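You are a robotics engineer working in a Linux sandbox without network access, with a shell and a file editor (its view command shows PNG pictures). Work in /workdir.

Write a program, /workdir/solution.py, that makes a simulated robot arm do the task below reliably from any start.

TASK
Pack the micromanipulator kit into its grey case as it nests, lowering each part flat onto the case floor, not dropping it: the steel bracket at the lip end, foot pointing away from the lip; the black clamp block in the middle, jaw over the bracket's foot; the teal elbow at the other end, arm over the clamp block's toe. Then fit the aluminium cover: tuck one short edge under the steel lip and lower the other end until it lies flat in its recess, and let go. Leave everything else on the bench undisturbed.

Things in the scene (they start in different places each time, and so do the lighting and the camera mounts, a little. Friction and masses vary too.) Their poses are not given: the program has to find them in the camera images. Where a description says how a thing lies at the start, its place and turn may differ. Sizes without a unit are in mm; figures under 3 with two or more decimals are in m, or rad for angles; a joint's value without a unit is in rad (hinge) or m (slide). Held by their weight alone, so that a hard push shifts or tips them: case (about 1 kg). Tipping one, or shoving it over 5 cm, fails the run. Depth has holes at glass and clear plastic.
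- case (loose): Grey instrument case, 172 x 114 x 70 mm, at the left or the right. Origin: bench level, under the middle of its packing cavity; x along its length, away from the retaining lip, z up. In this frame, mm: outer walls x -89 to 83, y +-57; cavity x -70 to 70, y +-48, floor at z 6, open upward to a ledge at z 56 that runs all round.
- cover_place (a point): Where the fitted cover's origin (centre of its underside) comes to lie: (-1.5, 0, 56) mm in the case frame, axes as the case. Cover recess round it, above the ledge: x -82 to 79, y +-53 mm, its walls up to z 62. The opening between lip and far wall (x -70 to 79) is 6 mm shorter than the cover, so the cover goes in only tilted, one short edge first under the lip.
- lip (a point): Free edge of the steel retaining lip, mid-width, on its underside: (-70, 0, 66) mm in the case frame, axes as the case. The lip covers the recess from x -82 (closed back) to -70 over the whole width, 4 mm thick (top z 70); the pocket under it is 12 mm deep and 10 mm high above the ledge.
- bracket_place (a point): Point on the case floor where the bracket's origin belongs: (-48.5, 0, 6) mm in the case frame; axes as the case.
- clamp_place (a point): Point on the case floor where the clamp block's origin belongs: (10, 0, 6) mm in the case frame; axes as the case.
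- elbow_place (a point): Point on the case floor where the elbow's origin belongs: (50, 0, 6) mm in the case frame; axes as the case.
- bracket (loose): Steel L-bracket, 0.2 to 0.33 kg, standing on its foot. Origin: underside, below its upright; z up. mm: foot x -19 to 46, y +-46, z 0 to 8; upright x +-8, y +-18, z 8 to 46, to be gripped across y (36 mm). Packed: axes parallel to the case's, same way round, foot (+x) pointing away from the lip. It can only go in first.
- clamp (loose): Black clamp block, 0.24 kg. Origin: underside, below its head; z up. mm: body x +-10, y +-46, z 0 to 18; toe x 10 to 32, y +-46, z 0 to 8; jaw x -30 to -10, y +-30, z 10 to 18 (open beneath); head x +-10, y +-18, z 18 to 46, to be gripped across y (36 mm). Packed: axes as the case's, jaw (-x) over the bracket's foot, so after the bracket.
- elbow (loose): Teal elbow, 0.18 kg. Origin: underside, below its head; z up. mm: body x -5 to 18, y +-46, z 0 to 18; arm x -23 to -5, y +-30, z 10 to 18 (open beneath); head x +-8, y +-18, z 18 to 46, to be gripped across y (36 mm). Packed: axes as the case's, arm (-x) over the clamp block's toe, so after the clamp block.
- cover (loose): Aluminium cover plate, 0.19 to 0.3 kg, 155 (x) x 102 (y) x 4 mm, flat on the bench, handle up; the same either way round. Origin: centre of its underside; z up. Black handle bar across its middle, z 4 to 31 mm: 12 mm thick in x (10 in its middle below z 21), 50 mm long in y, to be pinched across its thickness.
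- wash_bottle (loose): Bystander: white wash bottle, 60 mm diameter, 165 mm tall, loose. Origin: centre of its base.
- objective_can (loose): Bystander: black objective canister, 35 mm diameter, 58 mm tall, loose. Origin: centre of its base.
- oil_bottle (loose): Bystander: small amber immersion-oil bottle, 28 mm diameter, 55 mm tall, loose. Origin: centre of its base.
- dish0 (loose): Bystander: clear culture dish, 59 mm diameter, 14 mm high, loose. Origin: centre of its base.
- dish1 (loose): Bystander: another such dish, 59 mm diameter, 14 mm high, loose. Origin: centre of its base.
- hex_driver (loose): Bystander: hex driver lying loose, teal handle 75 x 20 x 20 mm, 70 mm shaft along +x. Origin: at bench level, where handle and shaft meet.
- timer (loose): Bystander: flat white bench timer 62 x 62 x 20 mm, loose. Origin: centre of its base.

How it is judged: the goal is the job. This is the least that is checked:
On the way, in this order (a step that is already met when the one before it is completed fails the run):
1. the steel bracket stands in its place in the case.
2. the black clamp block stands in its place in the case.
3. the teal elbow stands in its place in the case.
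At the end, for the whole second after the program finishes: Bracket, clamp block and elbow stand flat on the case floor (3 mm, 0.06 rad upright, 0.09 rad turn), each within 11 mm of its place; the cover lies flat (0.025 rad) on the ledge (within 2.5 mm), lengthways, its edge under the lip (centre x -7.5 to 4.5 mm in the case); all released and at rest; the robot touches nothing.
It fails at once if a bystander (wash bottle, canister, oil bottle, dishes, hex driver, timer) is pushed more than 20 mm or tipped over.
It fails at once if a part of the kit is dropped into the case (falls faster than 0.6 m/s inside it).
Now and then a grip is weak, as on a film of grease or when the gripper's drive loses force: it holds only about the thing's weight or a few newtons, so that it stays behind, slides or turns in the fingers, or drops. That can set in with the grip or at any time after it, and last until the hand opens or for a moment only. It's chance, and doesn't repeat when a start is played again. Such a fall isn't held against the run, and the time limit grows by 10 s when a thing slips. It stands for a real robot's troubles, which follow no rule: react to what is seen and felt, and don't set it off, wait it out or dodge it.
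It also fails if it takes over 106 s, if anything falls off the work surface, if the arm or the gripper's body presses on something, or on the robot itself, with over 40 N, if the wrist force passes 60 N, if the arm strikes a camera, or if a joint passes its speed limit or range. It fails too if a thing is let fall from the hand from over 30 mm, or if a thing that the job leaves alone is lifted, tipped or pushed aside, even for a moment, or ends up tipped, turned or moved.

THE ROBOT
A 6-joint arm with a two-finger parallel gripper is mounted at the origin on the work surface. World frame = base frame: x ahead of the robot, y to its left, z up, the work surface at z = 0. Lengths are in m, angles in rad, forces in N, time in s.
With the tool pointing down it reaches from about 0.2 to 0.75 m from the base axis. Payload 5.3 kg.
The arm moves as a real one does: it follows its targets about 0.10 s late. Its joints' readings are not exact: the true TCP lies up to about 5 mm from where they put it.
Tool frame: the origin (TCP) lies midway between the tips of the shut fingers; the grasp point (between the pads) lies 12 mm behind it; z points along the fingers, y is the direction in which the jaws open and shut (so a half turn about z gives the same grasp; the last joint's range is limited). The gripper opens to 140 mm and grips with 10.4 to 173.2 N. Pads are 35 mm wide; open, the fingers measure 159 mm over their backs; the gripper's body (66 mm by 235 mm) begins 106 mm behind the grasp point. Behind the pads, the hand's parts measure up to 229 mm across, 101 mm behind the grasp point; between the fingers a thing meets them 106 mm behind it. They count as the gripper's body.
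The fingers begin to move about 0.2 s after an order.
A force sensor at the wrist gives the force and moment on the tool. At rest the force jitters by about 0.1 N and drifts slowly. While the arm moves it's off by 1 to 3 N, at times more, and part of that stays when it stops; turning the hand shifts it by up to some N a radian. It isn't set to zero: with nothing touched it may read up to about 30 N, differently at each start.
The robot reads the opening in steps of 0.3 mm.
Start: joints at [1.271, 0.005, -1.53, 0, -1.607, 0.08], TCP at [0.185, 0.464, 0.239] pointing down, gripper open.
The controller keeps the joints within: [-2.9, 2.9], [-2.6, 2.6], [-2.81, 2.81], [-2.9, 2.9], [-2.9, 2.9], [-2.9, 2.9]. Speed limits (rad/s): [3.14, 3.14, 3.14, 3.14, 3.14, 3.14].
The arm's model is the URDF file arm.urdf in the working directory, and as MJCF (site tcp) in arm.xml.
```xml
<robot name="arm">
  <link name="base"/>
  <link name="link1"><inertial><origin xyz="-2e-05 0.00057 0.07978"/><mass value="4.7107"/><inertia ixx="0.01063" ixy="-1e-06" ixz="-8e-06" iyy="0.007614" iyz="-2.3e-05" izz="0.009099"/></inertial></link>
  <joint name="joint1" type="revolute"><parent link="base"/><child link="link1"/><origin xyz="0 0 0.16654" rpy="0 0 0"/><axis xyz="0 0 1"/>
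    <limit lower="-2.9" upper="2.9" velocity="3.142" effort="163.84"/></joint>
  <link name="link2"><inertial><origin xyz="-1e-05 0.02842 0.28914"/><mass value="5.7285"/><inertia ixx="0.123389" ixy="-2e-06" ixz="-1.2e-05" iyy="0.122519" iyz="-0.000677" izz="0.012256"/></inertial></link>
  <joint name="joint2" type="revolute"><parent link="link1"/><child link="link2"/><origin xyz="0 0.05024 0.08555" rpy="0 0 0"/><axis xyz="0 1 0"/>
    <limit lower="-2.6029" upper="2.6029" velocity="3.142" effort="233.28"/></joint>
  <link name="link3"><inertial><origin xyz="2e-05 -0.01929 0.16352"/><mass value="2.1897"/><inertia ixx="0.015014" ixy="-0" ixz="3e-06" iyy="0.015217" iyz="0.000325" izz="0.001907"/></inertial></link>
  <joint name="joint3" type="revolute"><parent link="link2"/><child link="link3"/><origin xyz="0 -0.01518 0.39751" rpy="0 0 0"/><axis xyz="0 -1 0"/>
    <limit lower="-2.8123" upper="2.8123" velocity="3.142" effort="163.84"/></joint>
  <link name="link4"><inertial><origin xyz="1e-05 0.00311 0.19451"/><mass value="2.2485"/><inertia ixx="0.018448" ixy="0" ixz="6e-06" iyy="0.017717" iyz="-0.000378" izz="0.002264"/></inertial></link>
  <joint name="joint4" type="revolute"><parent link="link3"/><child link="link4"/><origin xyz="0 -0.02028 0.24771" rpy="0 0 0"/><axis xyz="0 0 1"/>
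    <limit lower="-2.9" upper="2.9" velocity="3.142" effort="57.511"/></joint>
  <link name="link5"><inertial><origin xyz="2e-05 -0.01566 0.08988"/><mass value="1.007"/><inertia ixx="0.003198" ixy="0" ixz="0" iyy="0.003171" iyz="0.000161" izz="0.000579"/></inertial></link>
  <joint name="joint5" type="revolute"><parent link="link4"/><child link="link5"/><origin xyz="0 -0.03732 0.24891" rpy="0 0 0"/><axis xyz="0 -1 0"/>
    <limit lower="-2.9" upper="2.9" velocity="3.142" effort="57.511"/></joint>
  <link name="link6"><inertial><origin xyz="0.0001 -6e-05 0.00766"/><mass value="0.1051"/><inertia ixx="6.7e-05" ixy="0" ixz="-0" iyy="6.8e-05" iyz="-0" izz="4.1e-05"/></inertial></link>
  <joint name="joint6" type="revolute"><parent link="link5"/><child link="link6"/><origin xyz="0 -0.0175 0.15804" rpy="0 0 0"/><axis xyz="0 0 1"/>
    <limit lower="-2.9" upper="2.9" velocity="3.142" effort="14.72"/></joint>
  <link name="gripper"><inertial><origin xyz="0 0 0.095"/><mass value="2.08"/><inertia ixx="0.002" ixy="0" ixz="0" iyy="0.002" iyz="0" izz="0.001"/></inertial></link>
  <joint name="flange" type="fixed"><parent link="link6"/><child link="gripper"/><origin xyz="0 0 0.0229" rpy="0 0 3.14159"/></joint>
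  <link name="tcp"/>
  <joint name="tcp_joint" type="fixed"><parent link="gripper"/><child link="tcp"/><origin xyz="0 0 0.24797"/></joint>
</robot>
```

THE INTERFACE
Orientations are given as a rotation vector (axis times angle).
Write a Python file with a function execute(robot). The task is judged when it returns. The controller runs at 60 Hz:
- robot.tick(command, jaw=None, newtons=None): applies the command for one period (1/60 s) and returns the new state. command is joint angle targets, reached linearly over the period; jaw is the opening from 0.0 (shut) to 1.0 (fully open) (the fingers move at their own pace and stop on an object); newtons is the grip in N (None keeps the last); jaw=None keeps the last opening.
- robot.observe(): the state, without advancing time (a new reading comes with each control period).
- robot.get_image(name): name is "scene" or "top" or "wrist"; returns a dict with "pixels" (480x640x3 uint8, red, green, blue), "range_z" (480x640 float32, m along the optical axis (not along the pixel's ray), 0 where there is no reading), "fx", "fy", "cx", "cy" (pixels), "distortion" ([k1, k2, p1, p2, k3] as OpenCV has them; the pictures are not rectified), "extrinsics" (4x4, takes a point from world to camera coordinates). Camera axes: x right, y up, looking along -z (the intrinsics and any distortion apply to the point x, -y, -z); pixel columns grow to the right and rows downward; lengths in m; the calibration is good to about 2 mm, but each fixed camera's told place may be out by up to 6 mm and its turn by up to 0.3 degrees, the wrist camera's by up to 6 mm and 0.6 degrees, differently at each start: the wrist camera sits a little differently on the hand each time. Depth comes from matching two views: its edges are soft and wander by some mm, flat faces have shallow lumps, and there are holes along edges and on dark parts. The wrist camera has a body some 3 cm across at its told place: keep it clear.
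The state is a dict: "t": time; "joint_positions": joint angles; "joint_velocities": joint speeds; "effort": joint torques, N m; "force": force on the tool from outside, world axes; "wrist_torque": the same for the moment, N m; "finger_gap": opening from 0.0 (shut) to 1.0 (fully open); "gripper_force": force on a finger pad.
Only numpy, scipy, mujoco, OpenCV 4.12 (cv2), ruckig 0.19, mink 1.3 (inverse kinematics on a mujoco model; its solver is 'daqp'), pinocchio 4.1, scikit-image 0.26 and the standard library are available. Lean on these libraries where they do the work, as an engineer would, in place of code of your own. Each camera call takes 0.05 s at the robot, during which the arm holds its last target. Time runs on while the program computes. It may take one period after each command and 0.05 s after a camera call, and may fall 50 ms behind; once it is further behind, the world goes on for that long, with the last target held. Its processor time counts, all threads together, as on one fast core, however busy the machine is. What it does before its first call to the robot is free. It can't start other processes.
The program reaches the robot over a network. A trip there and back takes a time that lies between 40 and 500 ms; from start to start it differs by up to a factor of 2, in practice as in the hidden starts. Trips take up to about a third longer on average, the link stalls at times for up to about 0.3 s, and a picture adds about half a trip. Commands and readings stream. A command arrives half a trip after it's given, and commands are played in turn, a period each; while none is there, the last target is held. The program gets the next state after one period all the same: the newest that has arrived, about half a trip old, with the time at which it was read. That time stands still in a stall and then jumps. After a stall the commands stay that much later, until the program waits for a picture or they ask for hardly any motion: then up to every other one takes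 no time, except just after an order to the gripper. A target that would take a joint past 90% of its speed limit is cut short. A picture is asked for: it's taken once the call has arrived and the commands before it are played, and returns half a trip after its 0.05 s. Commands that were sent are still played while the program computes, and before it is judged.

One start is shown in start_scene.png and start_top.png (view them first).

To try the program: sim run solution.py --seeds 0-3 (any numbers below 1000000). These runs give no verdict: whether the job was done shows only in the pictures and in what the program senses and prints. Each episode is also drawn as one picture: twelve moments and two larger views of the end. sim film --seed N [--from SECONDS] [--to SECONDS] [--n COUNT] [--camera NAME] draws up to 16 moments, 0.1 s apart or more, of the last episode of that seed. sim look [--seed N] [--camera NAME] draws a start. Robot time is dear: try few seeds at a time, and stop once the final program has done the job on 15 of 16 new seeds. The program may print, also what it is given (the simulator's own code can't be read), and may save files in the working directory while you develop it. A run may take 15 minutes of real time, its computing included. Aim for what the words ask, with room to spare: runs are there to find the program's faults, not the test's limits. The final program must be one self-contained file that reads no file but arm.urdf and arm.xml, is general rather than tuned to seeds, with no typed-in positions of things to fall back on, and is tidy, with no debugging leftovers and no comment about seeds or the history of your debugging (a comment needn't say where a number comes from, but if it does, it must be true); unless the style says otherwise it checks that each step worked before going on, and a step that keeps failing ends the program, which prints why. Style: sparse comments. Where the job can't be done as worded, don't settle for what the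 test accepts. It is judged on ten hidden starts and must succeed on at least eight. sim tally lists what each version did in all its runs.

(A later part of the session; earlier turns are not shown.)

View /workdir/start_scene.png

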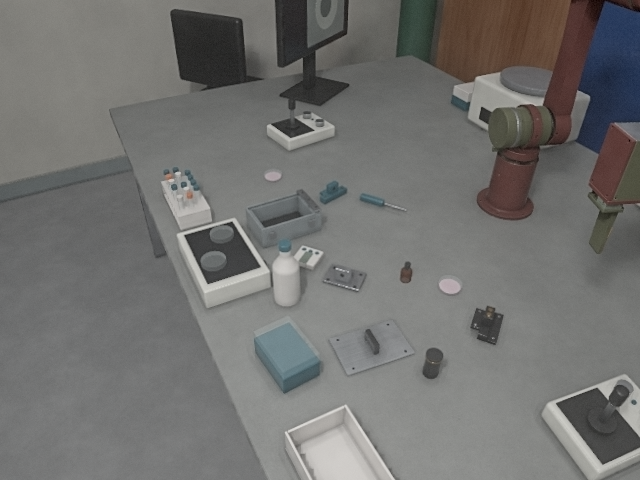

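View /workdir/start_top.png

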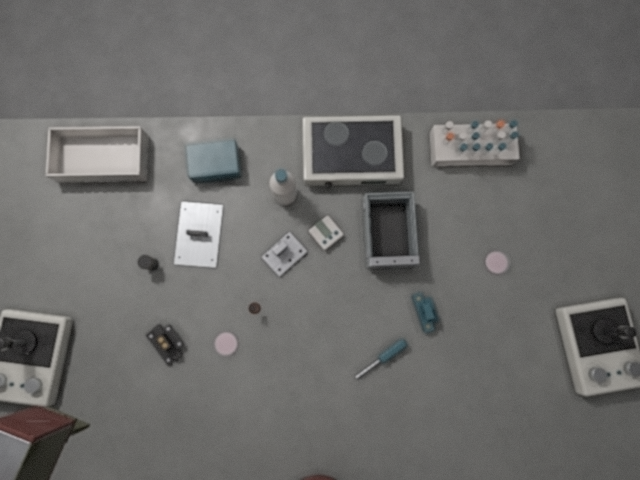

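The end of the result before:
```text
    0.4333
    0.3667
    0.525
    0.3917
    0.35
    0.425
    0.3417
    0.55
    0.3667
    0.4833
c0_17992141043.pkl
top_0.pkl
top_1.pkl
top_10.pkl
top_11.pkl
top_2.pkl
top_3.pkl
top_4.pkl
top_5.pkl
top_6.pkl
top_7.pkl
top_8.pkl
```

```bash
cd /workdir; cat > dev/det.py <<'E'
from util import *
import time
from scipy import ndimage, optimize
def boxes(*r): return np.array(r,float).reshape(-1,3,2)/1000
SHAPES={
 'case':boxes((-89,83,-57,57,0,6),(-89,-70,-57,57,0,56),(70,83,-57,57,0,56),(-89,83,48,57,0,56),(-89,83,-57,-48,0,56),
   (-89,-82,-57,57,56,66),(79,83,-57,57,56,62),(-89,83,53,57,56,62),(-89,83,-57,-53,56,62),(-89,-70,-57,57,66,70)),
 'bracket':boxes((-19,46,-46,46,0,8),(-8,8,-18,18,8,46)),
 'clamp':boxes((-10,10,-46,46,0,18),(10,32,-46,46,0,8),(-30,-10,-30,30,10,18),(-10,10,-18,18,18,46)),
 'elbow':boxes((-5,18,-46,46,0,18),(-23,-5,-30,30,10,18),(-8,8,-18,18,18,46)),
 'cover':boxes((-77.5,77.5,-51,51,0,4),(-6,6,-25,25,4,31))}
CELL=.0025; X0,X1,Y0,Y1=.1,.8,-.6,.6
def level(P,ok):
    p=P[ok]; p=p[(abs(p[:,2])<.02)&(p[:,0]>.15)&(p[:,0]<.75)&(abs(p[:,1])<.6)][::13]
    A=np.c_[p[:,:2],np.ones(len(p))]; keep=np.ones(len(p),bool)
    for t in (.006,.004,.003):
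        c=np.linalg.lstsq(A[keep],p[keep,2],rcond=None)[0]; keep=abs(A@c-p[:,2])<t
    return c
def hmap(im):
    P,ok=cloud(im); c=level(P,ok); p=P[ok]; p[:,2]-=p[:,:2]@c[:2]+c[2]
    ij=np.round((p[:,:2]-[X0,Y0])/CELL).astype(int); sh=(int((X1-X0)/CELL),int((Y1-Y0)/CELL))
    k=(ij>=0).all(1)&(ij<sh).all(1)
    H=np.full(sh,-1,np.float32); np.maximum.at(H,(ij[k,0],ij[k,1]),p[k,2].astype(np.float32))
    idx=ndimage.distance_transform_edt(H<-.5,return_distances=False,return_indices=True)
    seen=H>-.5
    return cv2.medianBlur(H[tuple(idx)],3),seen,c
def top_of(shape,x,y,grow=0):
    h=np.zeros(np.shape(x))
    for b in shape:
        h=np.maximum(h,b[2,1]*((x>b[0,0]-grow)&(x<b[0,1]+grow)&(y>b[1,0]-grow)&(y<b[1,1]+grow)))
    return h
def find(H,name):
    sh=SHAPES[name]; c=2*CELL
    Hs=np.clip(cv2.resize(H,None,fx=.5,fy=.5,interpolation=cv2.INTER_AREA),0,.08)
    n=int((np.hypot(abs(sh[:,0]).max(),abs(sh[:,1]).max())+.008)/c)
    gx,gy=np.mgrid[-n:n+1,-n:n+1]*c
    best=np.full(Hs.shape,np.inf); arg=np.zeros(Hs.shape)
    Hp=np.pad(Hs,n)
    for a in np.arange(0,np.pi*(1 if name=='cover' else 2),np.pi/18):
        x,y=gx*np.cos(a)+gy*np.sin(a),gy*np.cos(a)-gx*np.sin(a)
        T=top_of(sh,x,y).astype(np.float32); M=(top_of(sh,x,y,.008)>0).astype(np.float32)
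        e=cv2.matchTemplate(Hp,T,cv2.TM_SQDIFF,mask=M)/M.sum()
        k=e<best; best[k]=e[k]; arg[k]=a
    pk=np.argwhere(best==ndimage.minimum_filter(best,7)); pk=pk[np.argsort(best[tuple(pk.T)])[:4]]
    gx,gy=np.mgrid[-2*n:2*n+1,-2*n:2*n+1]*CELL
    k=top_of(sh,gx,gy,.008)>0; gx,gy=gx[k],gy[k]
    h=np.mean([top_of(sh,gx+a,gy+b) for a in(-.001,.001) for b in(-.001,.001)],0)
    def cost(v):
        x,y,a=v[0],v[1],v[2]*20
        s=ndimage.map_coordinates(H,[(x+gx*np.cos(a)-gy*np.sin(a)-X0)/CELL,(y+gx*np.sin(a)+gy*np.cos(a)-Y0)/CELL],order=1)
        return np.minimum(abs(s-h),.015).mean()
    out=[]
    for i,j in pk:
      for fl in (0,np.pi):
        v=np.array([X0+(i+.25)*c,Y0+(j+.25)*c,(arg[i,j]+fl)/20])
        r=optimize.minimize(cost,v,method='Nelder-Mead',options=dict(initial_simplex=np.vstack([v,v+np.eye(3)*.004]),xatol=3e-4,fatol=1e-4))
        out.append((r.fun*1000,*r.x*[1,1,20]))
    return sorted(out)
if __name__=='__main__':
  np.set_printoptions(precision=3,suppress=True,linewidth=200)
  ims=[]
  for s in (0,1,2,3,4,5,6,7,8,10,11):
    o=pickle.load(open(f'data/top_{s}.pkl','rb')); t=time.process_time()
    H,seen,c=hmap(o['top']); im=hcol(H,H>-1,-.01,.17)
    print(s,c)
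    tall=np.argwhere((H>.12)&(np.arange(H.shape[0])[:,None]*CELL+X0>.4))*CELL+[X0,Y0]; b=tall[abs(tall[:,1])<.3].mean(0); print('  bottle',b)
    for n in SHAPES:
        r=find(H,n); _,x,y,a=r[0]
        R=np.array([[np.cos(a),-np.sin(a)],[np.sin(a),np.cos(a)]])
        print('  ',n,np.array(r[0]),np.array([q[0] for q in r[1:4]]),'bottle rel',(b-[x,y])@R)
        for bb in SHAPES[n]:
            p=np.array([[bb[0,i],bb[1,j]] for i,j in((0,0),(0,1),(1,1),(1,0))])@R.T+[x,y]
            cv2.polylines(im,[np.round((p-[X0,Y0])/CELL)[:,::-1].astype(np.int32)],True,(255,255,255))
    print('  t',time.process_time()-t); ims.append(im[::-1,::-1])
  ims.append(ims[0]*0)
  cv2.imwrite('m.png',np.vstack([np.hstack(ims[i*3:i*3+3]) for i in range(4)]))
E
python dev/det.py
```

View /workdir/m.png

```text
0 [-0.     0.001 -0.001]
  bottle [0.736 0.012]
   case [5.514 0.561 0.168 5.886] [6.617 7.377 7.713] bottle rel [ 0.221 -0.075]
   bracket [ 1.883  0.51  -0.017  4.868] [3.739 4.316 4.557] bottle rel [0.006 0.228]
   clamp [ 3.153  0.513 -0.451  1.836] [4.401 4.798 5.096] bottle rel [ 0.389 -0.338]
   elbow [4.38  0.521 0.377 5.266] [5.173 5.522 5.694] bottle rel [ 0.424 -0.009]
   cover [ 1.219  0.562 -0.273  4.273] [1.219 3.    3.   ] bottle rel [-0.333  0.036]
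  t 2.1754370119999997
1 [-0.     0.005 -0.003]
  bottle [0.708 0.06 ]
   case [ 5.515  0.617 -0.14   0.348] [6.655 7.947 8.063] bottle rel [0.153 0.157]
   bracket [2.323 0.458 0.457 5.807] [3.933 4.031 4.302] bottle rel [ 0.405 -0.238]
   clamp [ 2.209  0.421 -0.032  4.404] [4.164 4.595 4.896] bottle rel [-0.175  0.245]
   elbow [ 3.787  0.326 -0.315  2.27 ] [4.188 5.266 5.604] bottle rel [ 0.041 -0.533]
   cover [1.475 0.522 0.147 0.668] [1.475 2.628 2.628] bottle rel [ 0.092 -0.184]
  t 2.1452238500000003
2 [0.004 0.001 0.002]
  bottle [0.702 0.024]
   case [ 5.154  0.551 -0.172 -0.028] [6.421 7.539 7.591] bottle rel [0.146 0.2  ]
   bracket [ 2.668  0.466 -0.423  3.683] [4.309 4.415 4.448] bottle rel [-0.432 -0.262]
   clamp [2.929 0.411 0.383 1.932] [4.248 4.711 4.965] bottle rel [-0.439 -0.145]
   elbow [2.988 0.572 0.006 3.607] [4.995 5.416 5.482] bottle rel [-0.124  0.043]
   cover [1.478 0.641 0.262 0.761] [1.478 2.999 2.999] bottle rel [-0.12  -0.214]
  t 2.2238127710000004
3 [ 0.    -0.003  0.002]
  bottle [ 0.706 -0.021]
   case [ 5.337  0.614 -0.173  0.076] [6.518 7.31  7.388] bottle rel [0.103 0.144]
   bracket [2.359 0.427 0.266 4.06 ] [4.115 4.188 4.265] bottle rel [0.059 0.396]
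   clamp [ 2.919  0.486 -0.437  5.007] [3.691 4.692 4.852] bottle rel [-0.334  0.332]
   elbow [2.871 0.512 0.115 1.11 ] [4.923 4.948 5.409] bottle rel [-0.036 -0.234]
   cover [1.418 0.636 0.146 1.805] [1.418 2.988 2.988] bottle rel [-0.179 -0.029]
  t 2.098867394
4 [-0.001 -0.    -0.002]
  bottle [ 0.705 -0.08 ]
   case [5.638 0.587 0.223 5.955] [6.722 7.89  8.009] bottle rel [ 0.209 -0.248]
   bracket [2.254 0.515 0.117 4.854] [3.969 4.266 4.572] bottle rel [0.221 0.161]
   clamp [ 2.404  0.405 -0.385  3.704] [4.332 4.454 4.738] bottle rel [-0.417 -0.098]
   elbow [ 4.4    0.408 -0.383  3.659] [4.464 5.456 5.492] bottle rel [-0.408 -0.117]
   cover [ 1.304  0.482 -0.165  0.555] [1.304 2.825 2.825] bottle rel [ 0.234 -0.046]
  t 2.0569606369999995
5 [ 0.     0.001 -0.005]
  bottle [ 0.705 -0.009]
   case [5.317 0.464 0.261 0.279] [6.469 7.311 7.573] bottle rel [ 0.157 -0.327]
   bracket [3.626 0.317 0.339 0.375] [4.148 4.345 4.575] bottle rel [ 0.234 -0.466]
   clamp [ 2.408  0.462 -0.379  6.267] [3.785 4.832 5.059] bottle rel [0.237 0.373]
   elbow [2.562 0.449 0.099 2.459] [4.82  4.935 5.55 ] bottle rel [-0.267 -0.078]
   cover [ 1.265  0.57  -0.181  1.037] [1.265 2.627 2.627] bottle rel [ 0.217 -0.028]
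  t 1.931093498000001
6 [ 0.002 -0.004  0.002]
  bottle [ 0.711 -0.006]
   case [ 5.552  0.589  0.299 -0.088] [6.641 7.373 7.543] bottle rel [ 0.149 -0.293]
   bracket [ 2.596  0.641 -0.071  3.7  ] [4.157 4.385 4.576] bottle rel [-0.094 -0.017]
   clamp [2.869 0.394 0.274 3.589] [4.457 4.941 5.205] bottle rel [-0.164  0.39 ]
   elbow [ 3.788  0.374 -0.383  6.113] [5.127 5.547 5.589] bottle rel [0.268 0.428]
   cover [ 1.301  0.597 -0.237  0.108] [1.301 2.648 2.648] bottle rel [0.138 0.217]
  t 2.0655141609999994
7 [ 0.005 -0.001 -0.002]
  bottle [0.714 0.013]
   case [5.    0.654 0.132 0.086] [6.38  7.574 7.583] bottle rel [ 0.05  -0.124]
   bracket [2.391 0.456 0.311 0.269] [3.985 4.126 4.305] bottle rel [ 0.17  -0.356]
   clamp [ 2.309  0.475 -0.264  3.685] [3.865 4.822 4.827] bottle rel [-0.348 -0.114]
   elbow [ 3.277  0.527 -0.028  5.644] [4.401 5.159 5.641] bottle rel [0.126 0.144]
   cover [ 1.46   0.642 -0.272  0.287] [1.46  2.843 2.843] bottle rel [0.15  0.253]
  t 1.8289809010000013
8 [0.001 0.    0.002]
  bottle [0.761 0.054]
   case [5.513 0.605 0.252 0.001] [6.581 8.007 8.076] bottle rel [ 0.156 -0.198]
   bracket [ 2.601  0.386 -0.221  4.034] [3.83  4.123 4.218] bottle rel [-0.449  0.12 ]
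   clamp [3.33  0.352 0.348 2.446] [4.05  4.849 4.953] bottle rel [-0.502 -0.037]
   elbow [2.456 0.566 0.018 3.346] [5.024 5.315 5.484] bottle rel [-0.198  0.005]
   cover [ 1.593  0.597 -0.241  1.22 ] [1.593 2.907 2.907] bottle rel [ 0.333 -0.053]
  t 2.2188503070000003
10 [-0.     0.004 -0.002]
  bottle [0.699 0.072]
   case [5.41  0.555 0.291 6.005] [6.311 7.5   7.562] bottle rel [ 0.199 -0.172]
   bracket [ 2.255  0.577  0.092 -0.028] [3.9   4.264 4.427] bottle rel [ 0.123 -0.017]
   clamp [ 2.863  0.473 -0.341  5.429] [4.457 4.742 5.   ] bottle rel [-0.163  0.441]
   elbow [4.729 0.508 0.452 5.361] [4.977 5.433 5.635] bottle rel [ 0.418 -0.078]
   cover [ 1.382  0.625 -0.246  3.223] [1.382 2.804 2.804] bottle rel [-0.099 -0.311]
  t 2.200150390000001
11 [-0.003 -0.001 -0.003]
  bottle [0.693 0.002]
   case [5.257 0.543 0.135 5.906] [6.34  7.743 7.743] bottle rel [ 0.188 -0.069]
   bracket [ 2.609  0.387 -0.353  2.174] [4.073 4.333 4.495] bottle rel [ 0.119 -0.454]
   clamp [ 2.308  0.516 -0.013  1.34 ] [4.431 4.748 4.796] bottle rel [ 0.055 -0.168]
   elbow [3.455 0.456 0.408 3.565] [4.524 5.179 5.769] bottle rel [-0.049  0.467]
   cover [ 1.347  0.502 -0.142  2.857] [1.347 2.537 2.537] bottle rel [-0.142 -0.192]
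  t 2.220982266
```

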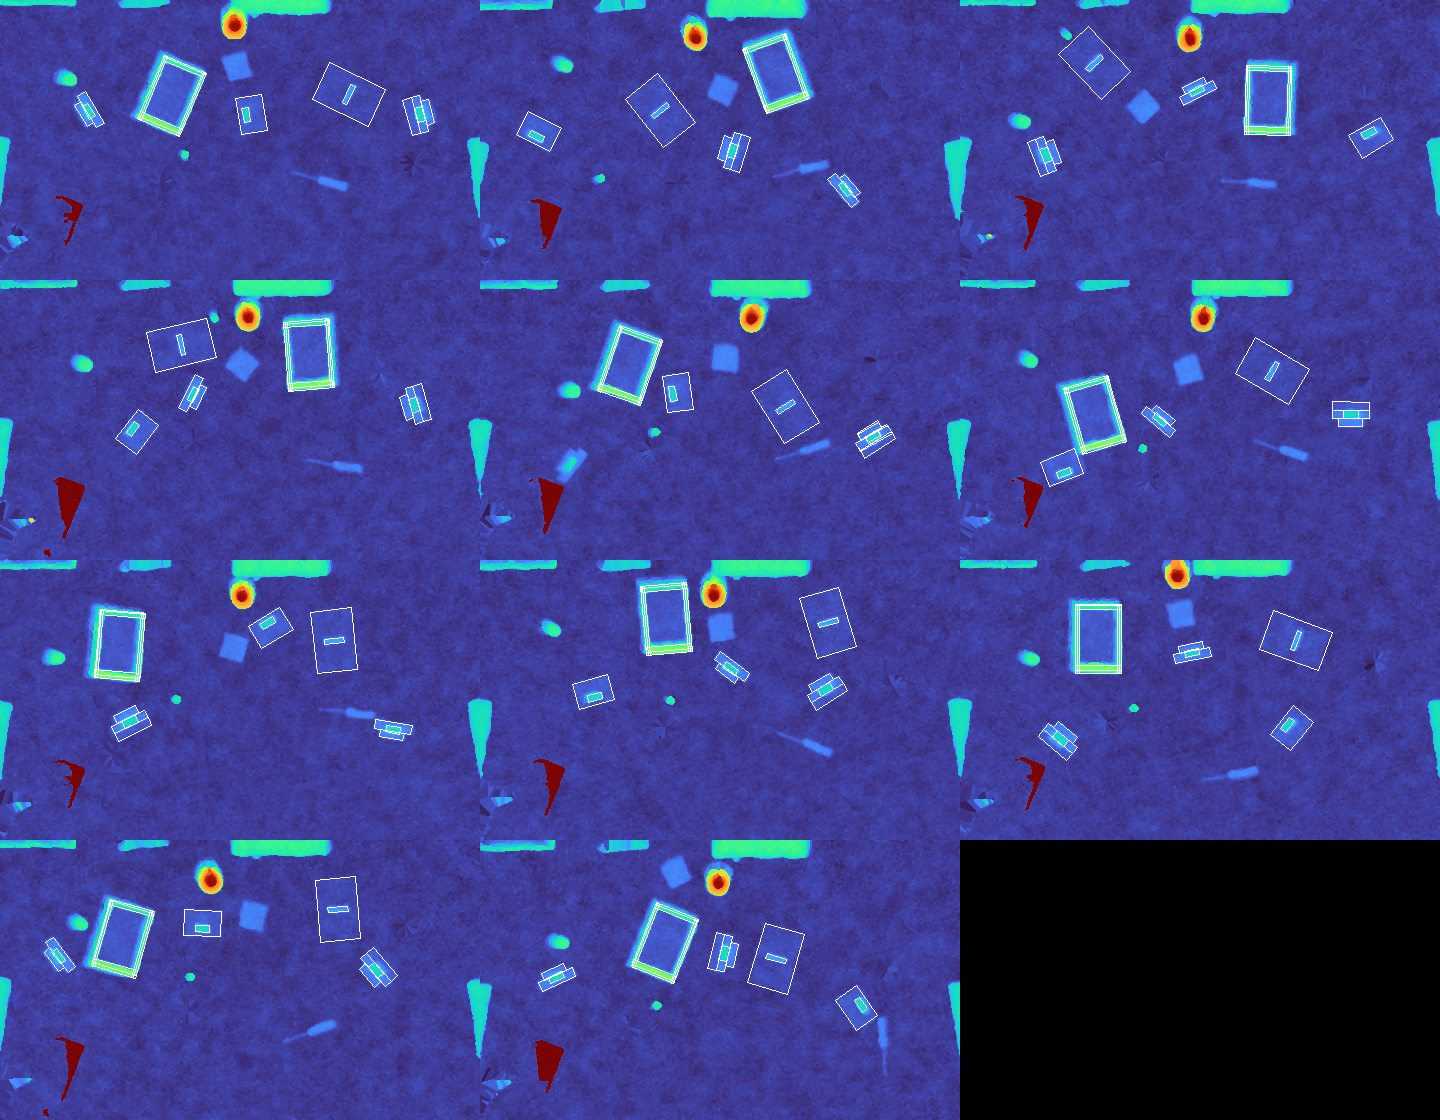

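```bash
cd /workdir; cat > dev/v1.py <<'E'
from util import *
np.set_printoptions(precision=1,suppress=True,linewidth=200)
def toolpts(o,n):
    T=np.linalg.inv(fk(o['s']['joint_positions'])); P,ok=cloud(o[n])
    z=o[n]['range_z']; g=cv2.dilate(z,np.ones((5,5)))-cv2.erode(z,np.ones((5,5)))
    p=P[ok&(g<.008)]@T[:3,:3].T+T[:3,3]; c=o[n]['pixels'][ok&(g<.008)]; k=p[:,2]<.02; return p[k]*1000,c[k]
o=pickle.load(open('data/top_0.pkl','rb'))
rows=[]
for n in('wrist','wrist2'):
    p,c=toolpts(o,n); r=[]
    for a,b,off in((1,2,(130,190)),(0,2,(130,190))):
        im=np.full((800,1000,3),255,np.uint8)
        for k in range(0,260,10): im[:,min(k*4,999)]=220; im[min(k*4,799)]=220
        im[:,off[0]*4]=(255,0,0); im[off[1]*4]=(255,0,0)
        u=((p[:,a]+off[0])*4).astype(int).clip(0,999); v=((p[:,b]+off[1])*4).astype(int).clip(0,799)
        im[v,u]=c[:,::-1]; r.append(im)
    rows.append(np.hstack(r))
cv2.imwrite('m.png',np.vstack(rows))
for s in (0,1,2,3,4,5,6,7,8,10,11):
    o=pickle.load(open(f'data/top_{s}.pkl','rb')); p,c=toolpts(o,'wrist')
    E=np.linalg.inv(fk(o['s']['joint_positions']))@np.linalg.inv(o['wrist']['extrinsics'])
    P,ok=cloud(o['wrist']); q=P[ok&(abs(P[...,2])<.02)]; A=np.c_[q[:,:2]-[.185,.464],np.ones(len(q))]
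    for i in range(3):
        cf=np.linalg.lstsq(A,q[:,2],rcond=None)[0]; k=abs(A@cf-q[:,2])<.003; A=A[k];q=q[k]
    print(s,E[:3,3]*1000,o['wrist']['fx'],o['wrist']['distortion'][0],'plane',cf*1000,np.std(A@cf-q[:,2])*1000,'tipz',np.percentile(p[:,2],99.95))
E
python dev/v1.py
```

View /workdir/m.png

```text
0 [  97.9  -18.8 -209.2] 492.65544345960916 -0.1076961348735591 plane [-6.4 -2.1  0.7] 0.8610322422722223 tipz -8.312122232400748
1 [  97.9  -18.8 -209.2] 492.65544345960916 -0.1076961348735591 plane [-1.  -4.8  1. ] 0.8621060256407906 tipz -9.21246097886568
2 [  97.9  -18.8 -209.2] 492.65544345960916 -0.1076961348735591 plane [ 6.9 -5.  -0.9] 0.8627471323800939 tipz -6.684208505806805
3 [  97.9  -18.8 -209.2] 492.65544345960916 -0.1076961348735591 plane [-3.2 -4.4  2.7] 0.8621323582745098 tipz -9.932167147295791
4 [  97.9  -18.8 -209.2] 492.65544345960916 -0.1076961348735591 plane [-1.  -5.4 -6.2] 0.8690657942527239 tipz -2.9591153911657027
5 [  97.9  -18.8 -209.2] 492.65544345960916 -0.1076961348735591 plane [ 3.2 -3.5 -3.5] 0.8697277038870126 tipz -4.798891462402905
6 [  97.9  -18.8 -209.2] 492.65544345960916 -0.1076961348735591 plane [-2.1 -5.   2.8] 0.8606229513426816 tipz -8.688803223805582
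7 [  97.9  -18.8 -209.2] 492.65544345960916 -0.1076961348735591 plane [ 1.5 -9.8  0.2] 0.8623329161146036 tipz -8.954915229673585
8 [  97.9  -18.8 -209.2] 492.65544345960916 -0.1076961348735591 plane [ 6.5 -7.1  2.5] 0.8619775598390199 tipz -9.607416728075087
10 [  97.9  -18.8 -209.2] 492.65544345960916 -0.1076961348735591 plane [-2.6 -1.6 -3.1] 0.8682529241155412 tipz -4.5181091109524285
11 [  97.9  -18.8 -209.2] 492.65544345960916 -0.1076961348735591 plane [ 9.5 -8.2 -1.5] 0.8652482487236087 tipz -6.480895249272386
```

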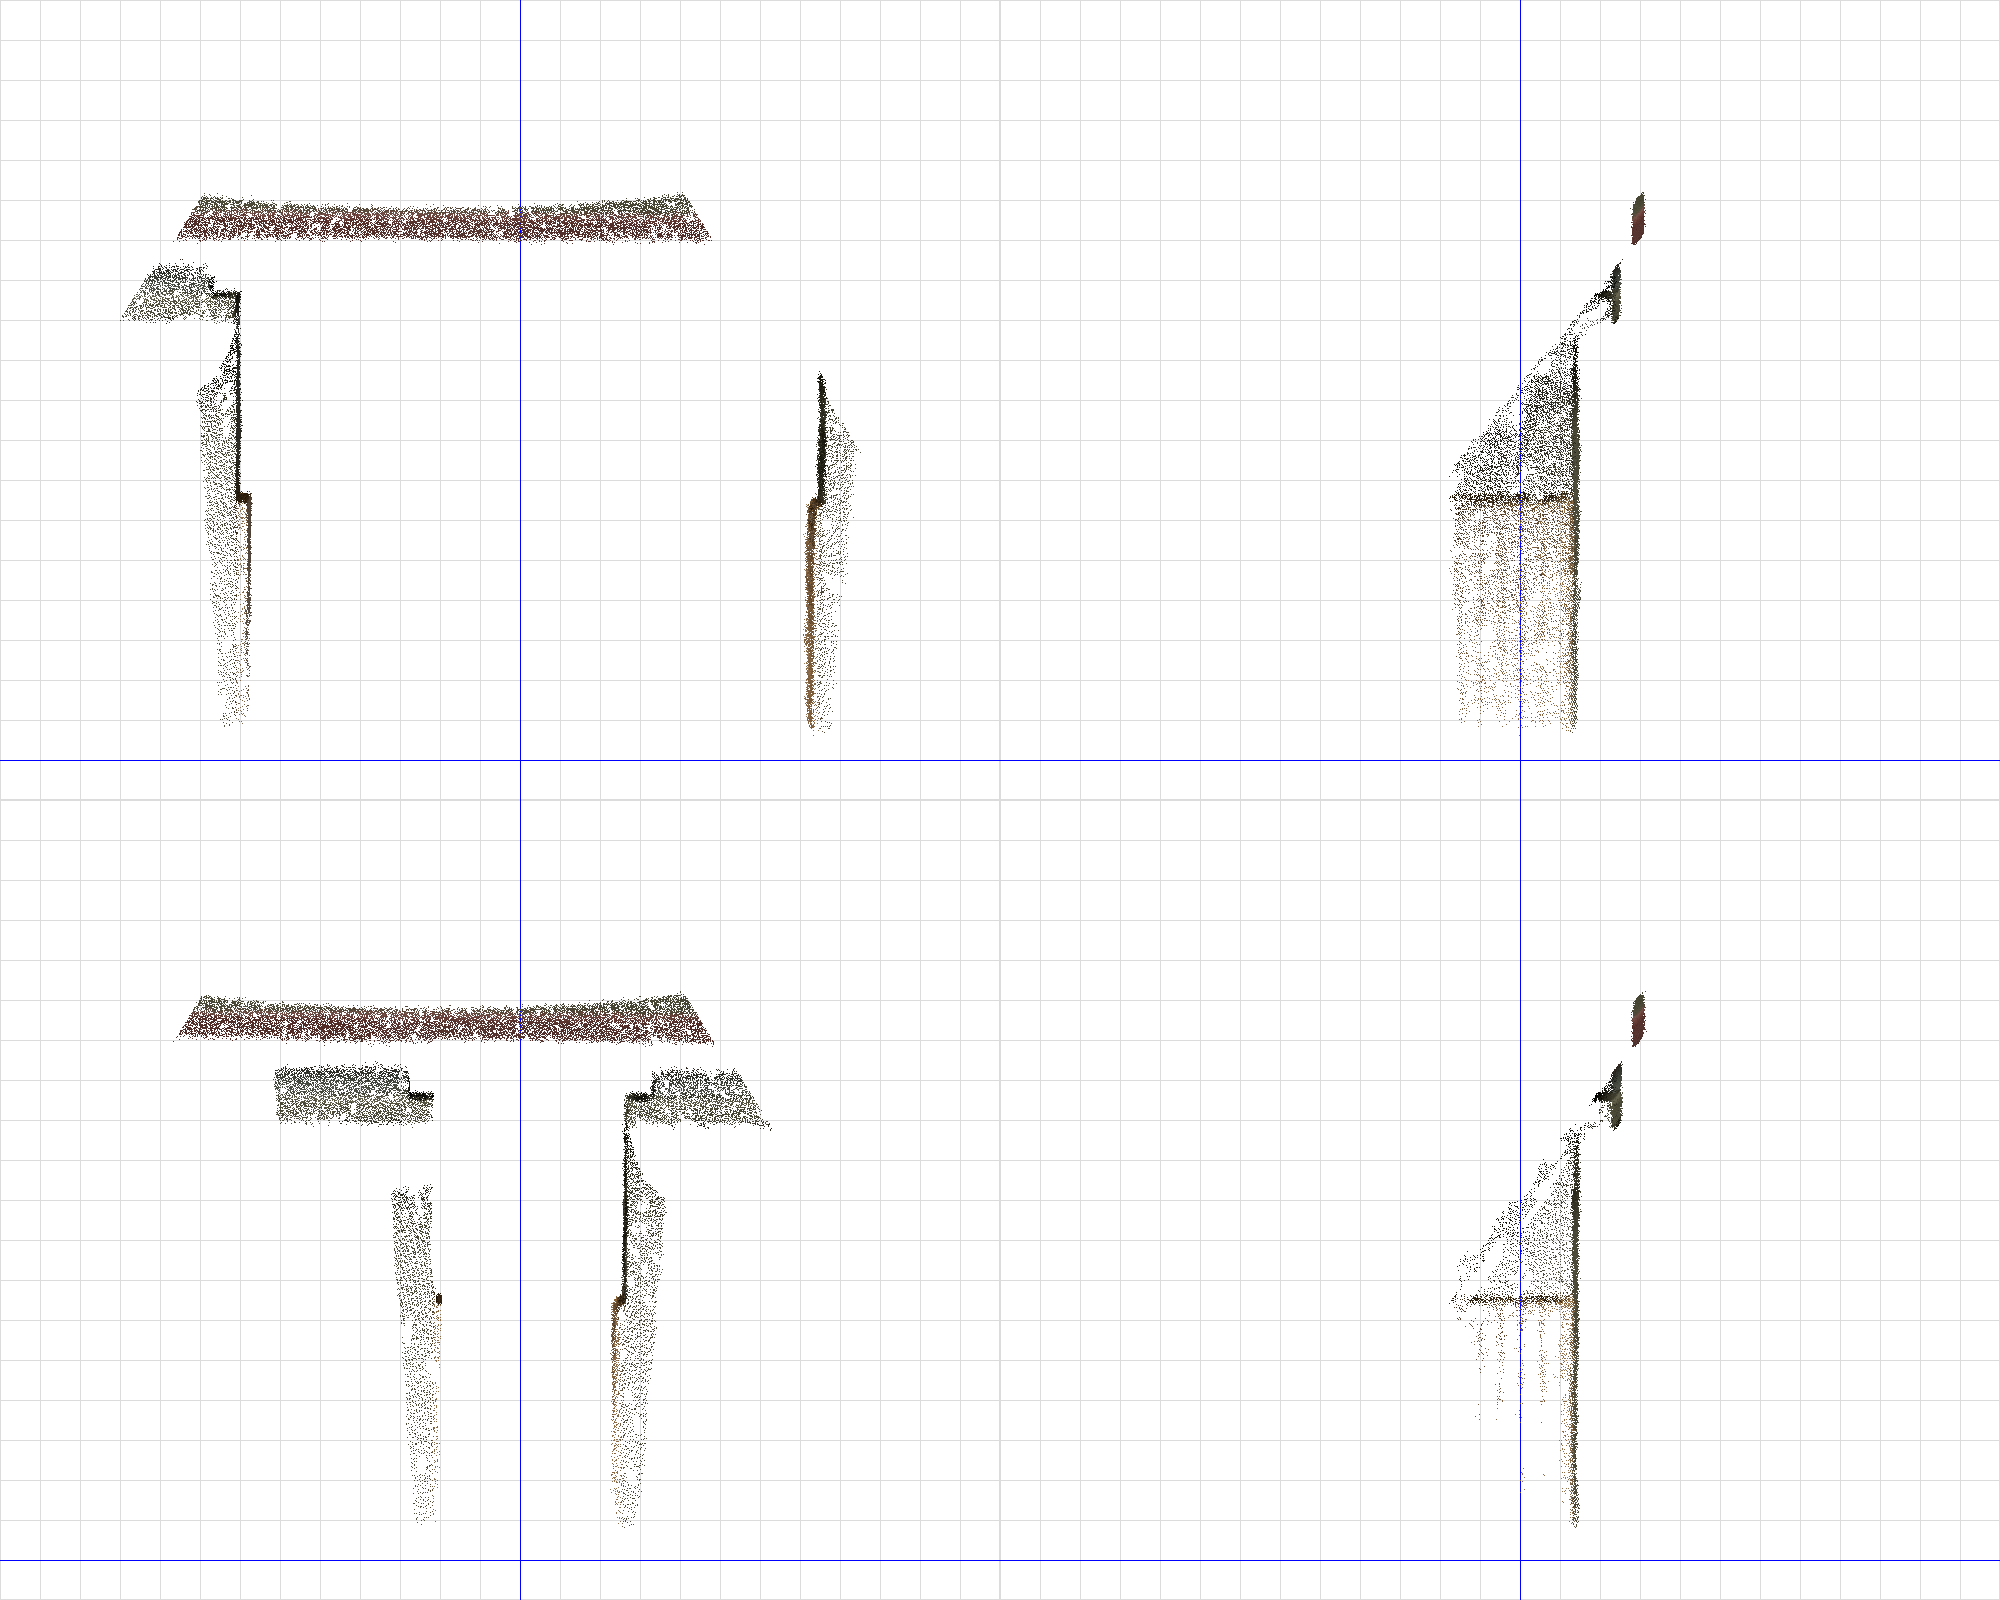

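```bash
cd /workdir; cat > dev/cap2.py <<'E'
import numpy as np, pickle, time, mujoco, mink, ruckig
from scipy.spatial.transform import Rotation as Rot
model=mujoco.MjModel.from_xml_path('arm.xml')
cfg=mink.Configuration(model); task=mink.FrameTask('tcp','site',1.,.5,lm_damping=1e-6)
def T_of(p):
    T=np.eye(4); T[:3,:3]=(Rot.from_euler('z',p[3])*Rot.from_rotvec([np.pi,0,0])).as_matrix(); T[:3,3]=p[:3]; return T
def ik(T,q):
    cfg.update(q); task.set_target(mink.SE3.from_matrix(T))
    for i in range(2): cfg.integrate_inplace(mink.solve_ik(cfg,[task],1.,'daqp',damping=1e-9,limits=[]),1.)
    return cfg.q.copy()
def execute(robot):
    s=robot.observe(); q=np.array(s['joint_positions']); cur=np.array([.1852,.4642,.238,1.191]); log=[]; ims=[]
    def tick(**k):
        nonlocal s
        s=robot.tick(q,**k); log.append((q.copy(),s,time.process_time()))
    def wait(t,**k):
        for i in range(int(t*60)): tick(**k)
    def move(p,v=.5,guard=None):
        nonlocal q,cur
        p=np.array(p); d=p-cur; L=max(np.linalg.norm(d[:3])/v,abs(d[3])/1.5,1e-3)
        inp=ruckig.InputParameter(1); inp.current_position=[0]; inp.target_position=[1]; inp.max_velocity=[1/L]; inp.max_acceleration=[1/L/.3]; inp.max_jerk=[1/L/.03]
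        tr=ruckig.Trajectory(1); ruckig.Ruckig(1).calculate(inp,tr); p0=cur.copy(); f0=s['force'][2]
        for t in np.arange(1/60,tr.duration+1/60,1/60):
            cur=p0+d*tr.at_time(min(t,tr.duration))[0][0]; q=ik(T_of(cur),q); tick()
            if guard and s['force'][2]-f0>guard: break
    def pic(tag):
        wait(.4); im=robot.get_image('wrist'); ims.append((tag,im,robot.observe(),len(log)))
    pic('start')
    case=(.561,.168,5.886-2*np.pi); R=lambda a:np.array([[np.cos(a),-np.sin(a)],[np.sin(a),np.cos(a)]])
    wait(.1,jaw=.45,newtons=30)
    move([*case[:2],.13,case[2]]); pic('case')
    for n,x,y,a,zg,dx in(('elbow',.521,.377,5.266-2*np.pi,.026,.05),('bracket',.51,-.017,4.868-2*np.pi,.026,-.0485),('clamp',.513,-.451,1.836-np.pi,.026,.01),('cover',.562,-.273,4.273-np.pi*1.5,.012,0)):
        move([x,y,.13,a]); move([x,y,.08,a]); pic(n+'_hover'); move([x,y,zg,a],.15); pic(n+'_low'); wait(1,jaw=0); pic(n+'_grip')
        move([x,y,.13,a],.3)
        ya=case[2]+(np.pi/2 if n=='cover' else 0)
        c=np.array(case[:2])+R(case[2])@[dx,0]
        move([*c,.13,ya]); move([*c,zg+.082,ya],.1); pic(n+'_case')
        move([*c,.13,ya],.2); move([x,y,.13,a]); move([x,y,zg+.005,a],.2); wait(.4); move([x,y,zg-.01,a],.008,guard=6); wait(.5)
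        wait(.8,jaw=.45); move([x,y,.13,a],.3)
    pickle.dump((log,ims),open('/workdir/data/c2.pkl','wb'))
E
sim run dev/cap2.py --seeds 0; cat > dev/v2.py <<'E'
from util import *
log,ims=pickle.load(open('data/c2.pkl','rb'))
for f,sel in(('m.png',('elbow_hover','bracket_hover','clamp_hover','cover_hover')),('m2.png',('elbow_case','bracket_case','clamp_case','cover_case'))):
  r=[]
  for t,im,s,k in ims:
    if t in sel:
        P,ok=cloud(im); r.append(np.hstack([im['pixels'][...,::-1],hcol(P[...,2],ok,-.01,.06 if f=='m.png' else .14)]))
  cv2.imwrite(f,np.vstack(r))
E
python dev/v2.py; python -c "import matplotlib"
```

View /workdir/m.png

View /workdir/m2.png

```text
seed 0: ran (64.38 s, 0.07 s of it while the program computed)
  peaks (forces smoothed over 0.04 s; joint_speed as a share of its limit): {'wrist_N': 28.18, 'joint_speed': 0.69}
seed 0 drawn, picture: /workdir/pics/film_12_0.png
1 run
Traceback (most recent call last):
  File "<string>", line 1, in <module>
    import matplotlib
ModuleNotFoundError: No module named 'matplotlib'
```

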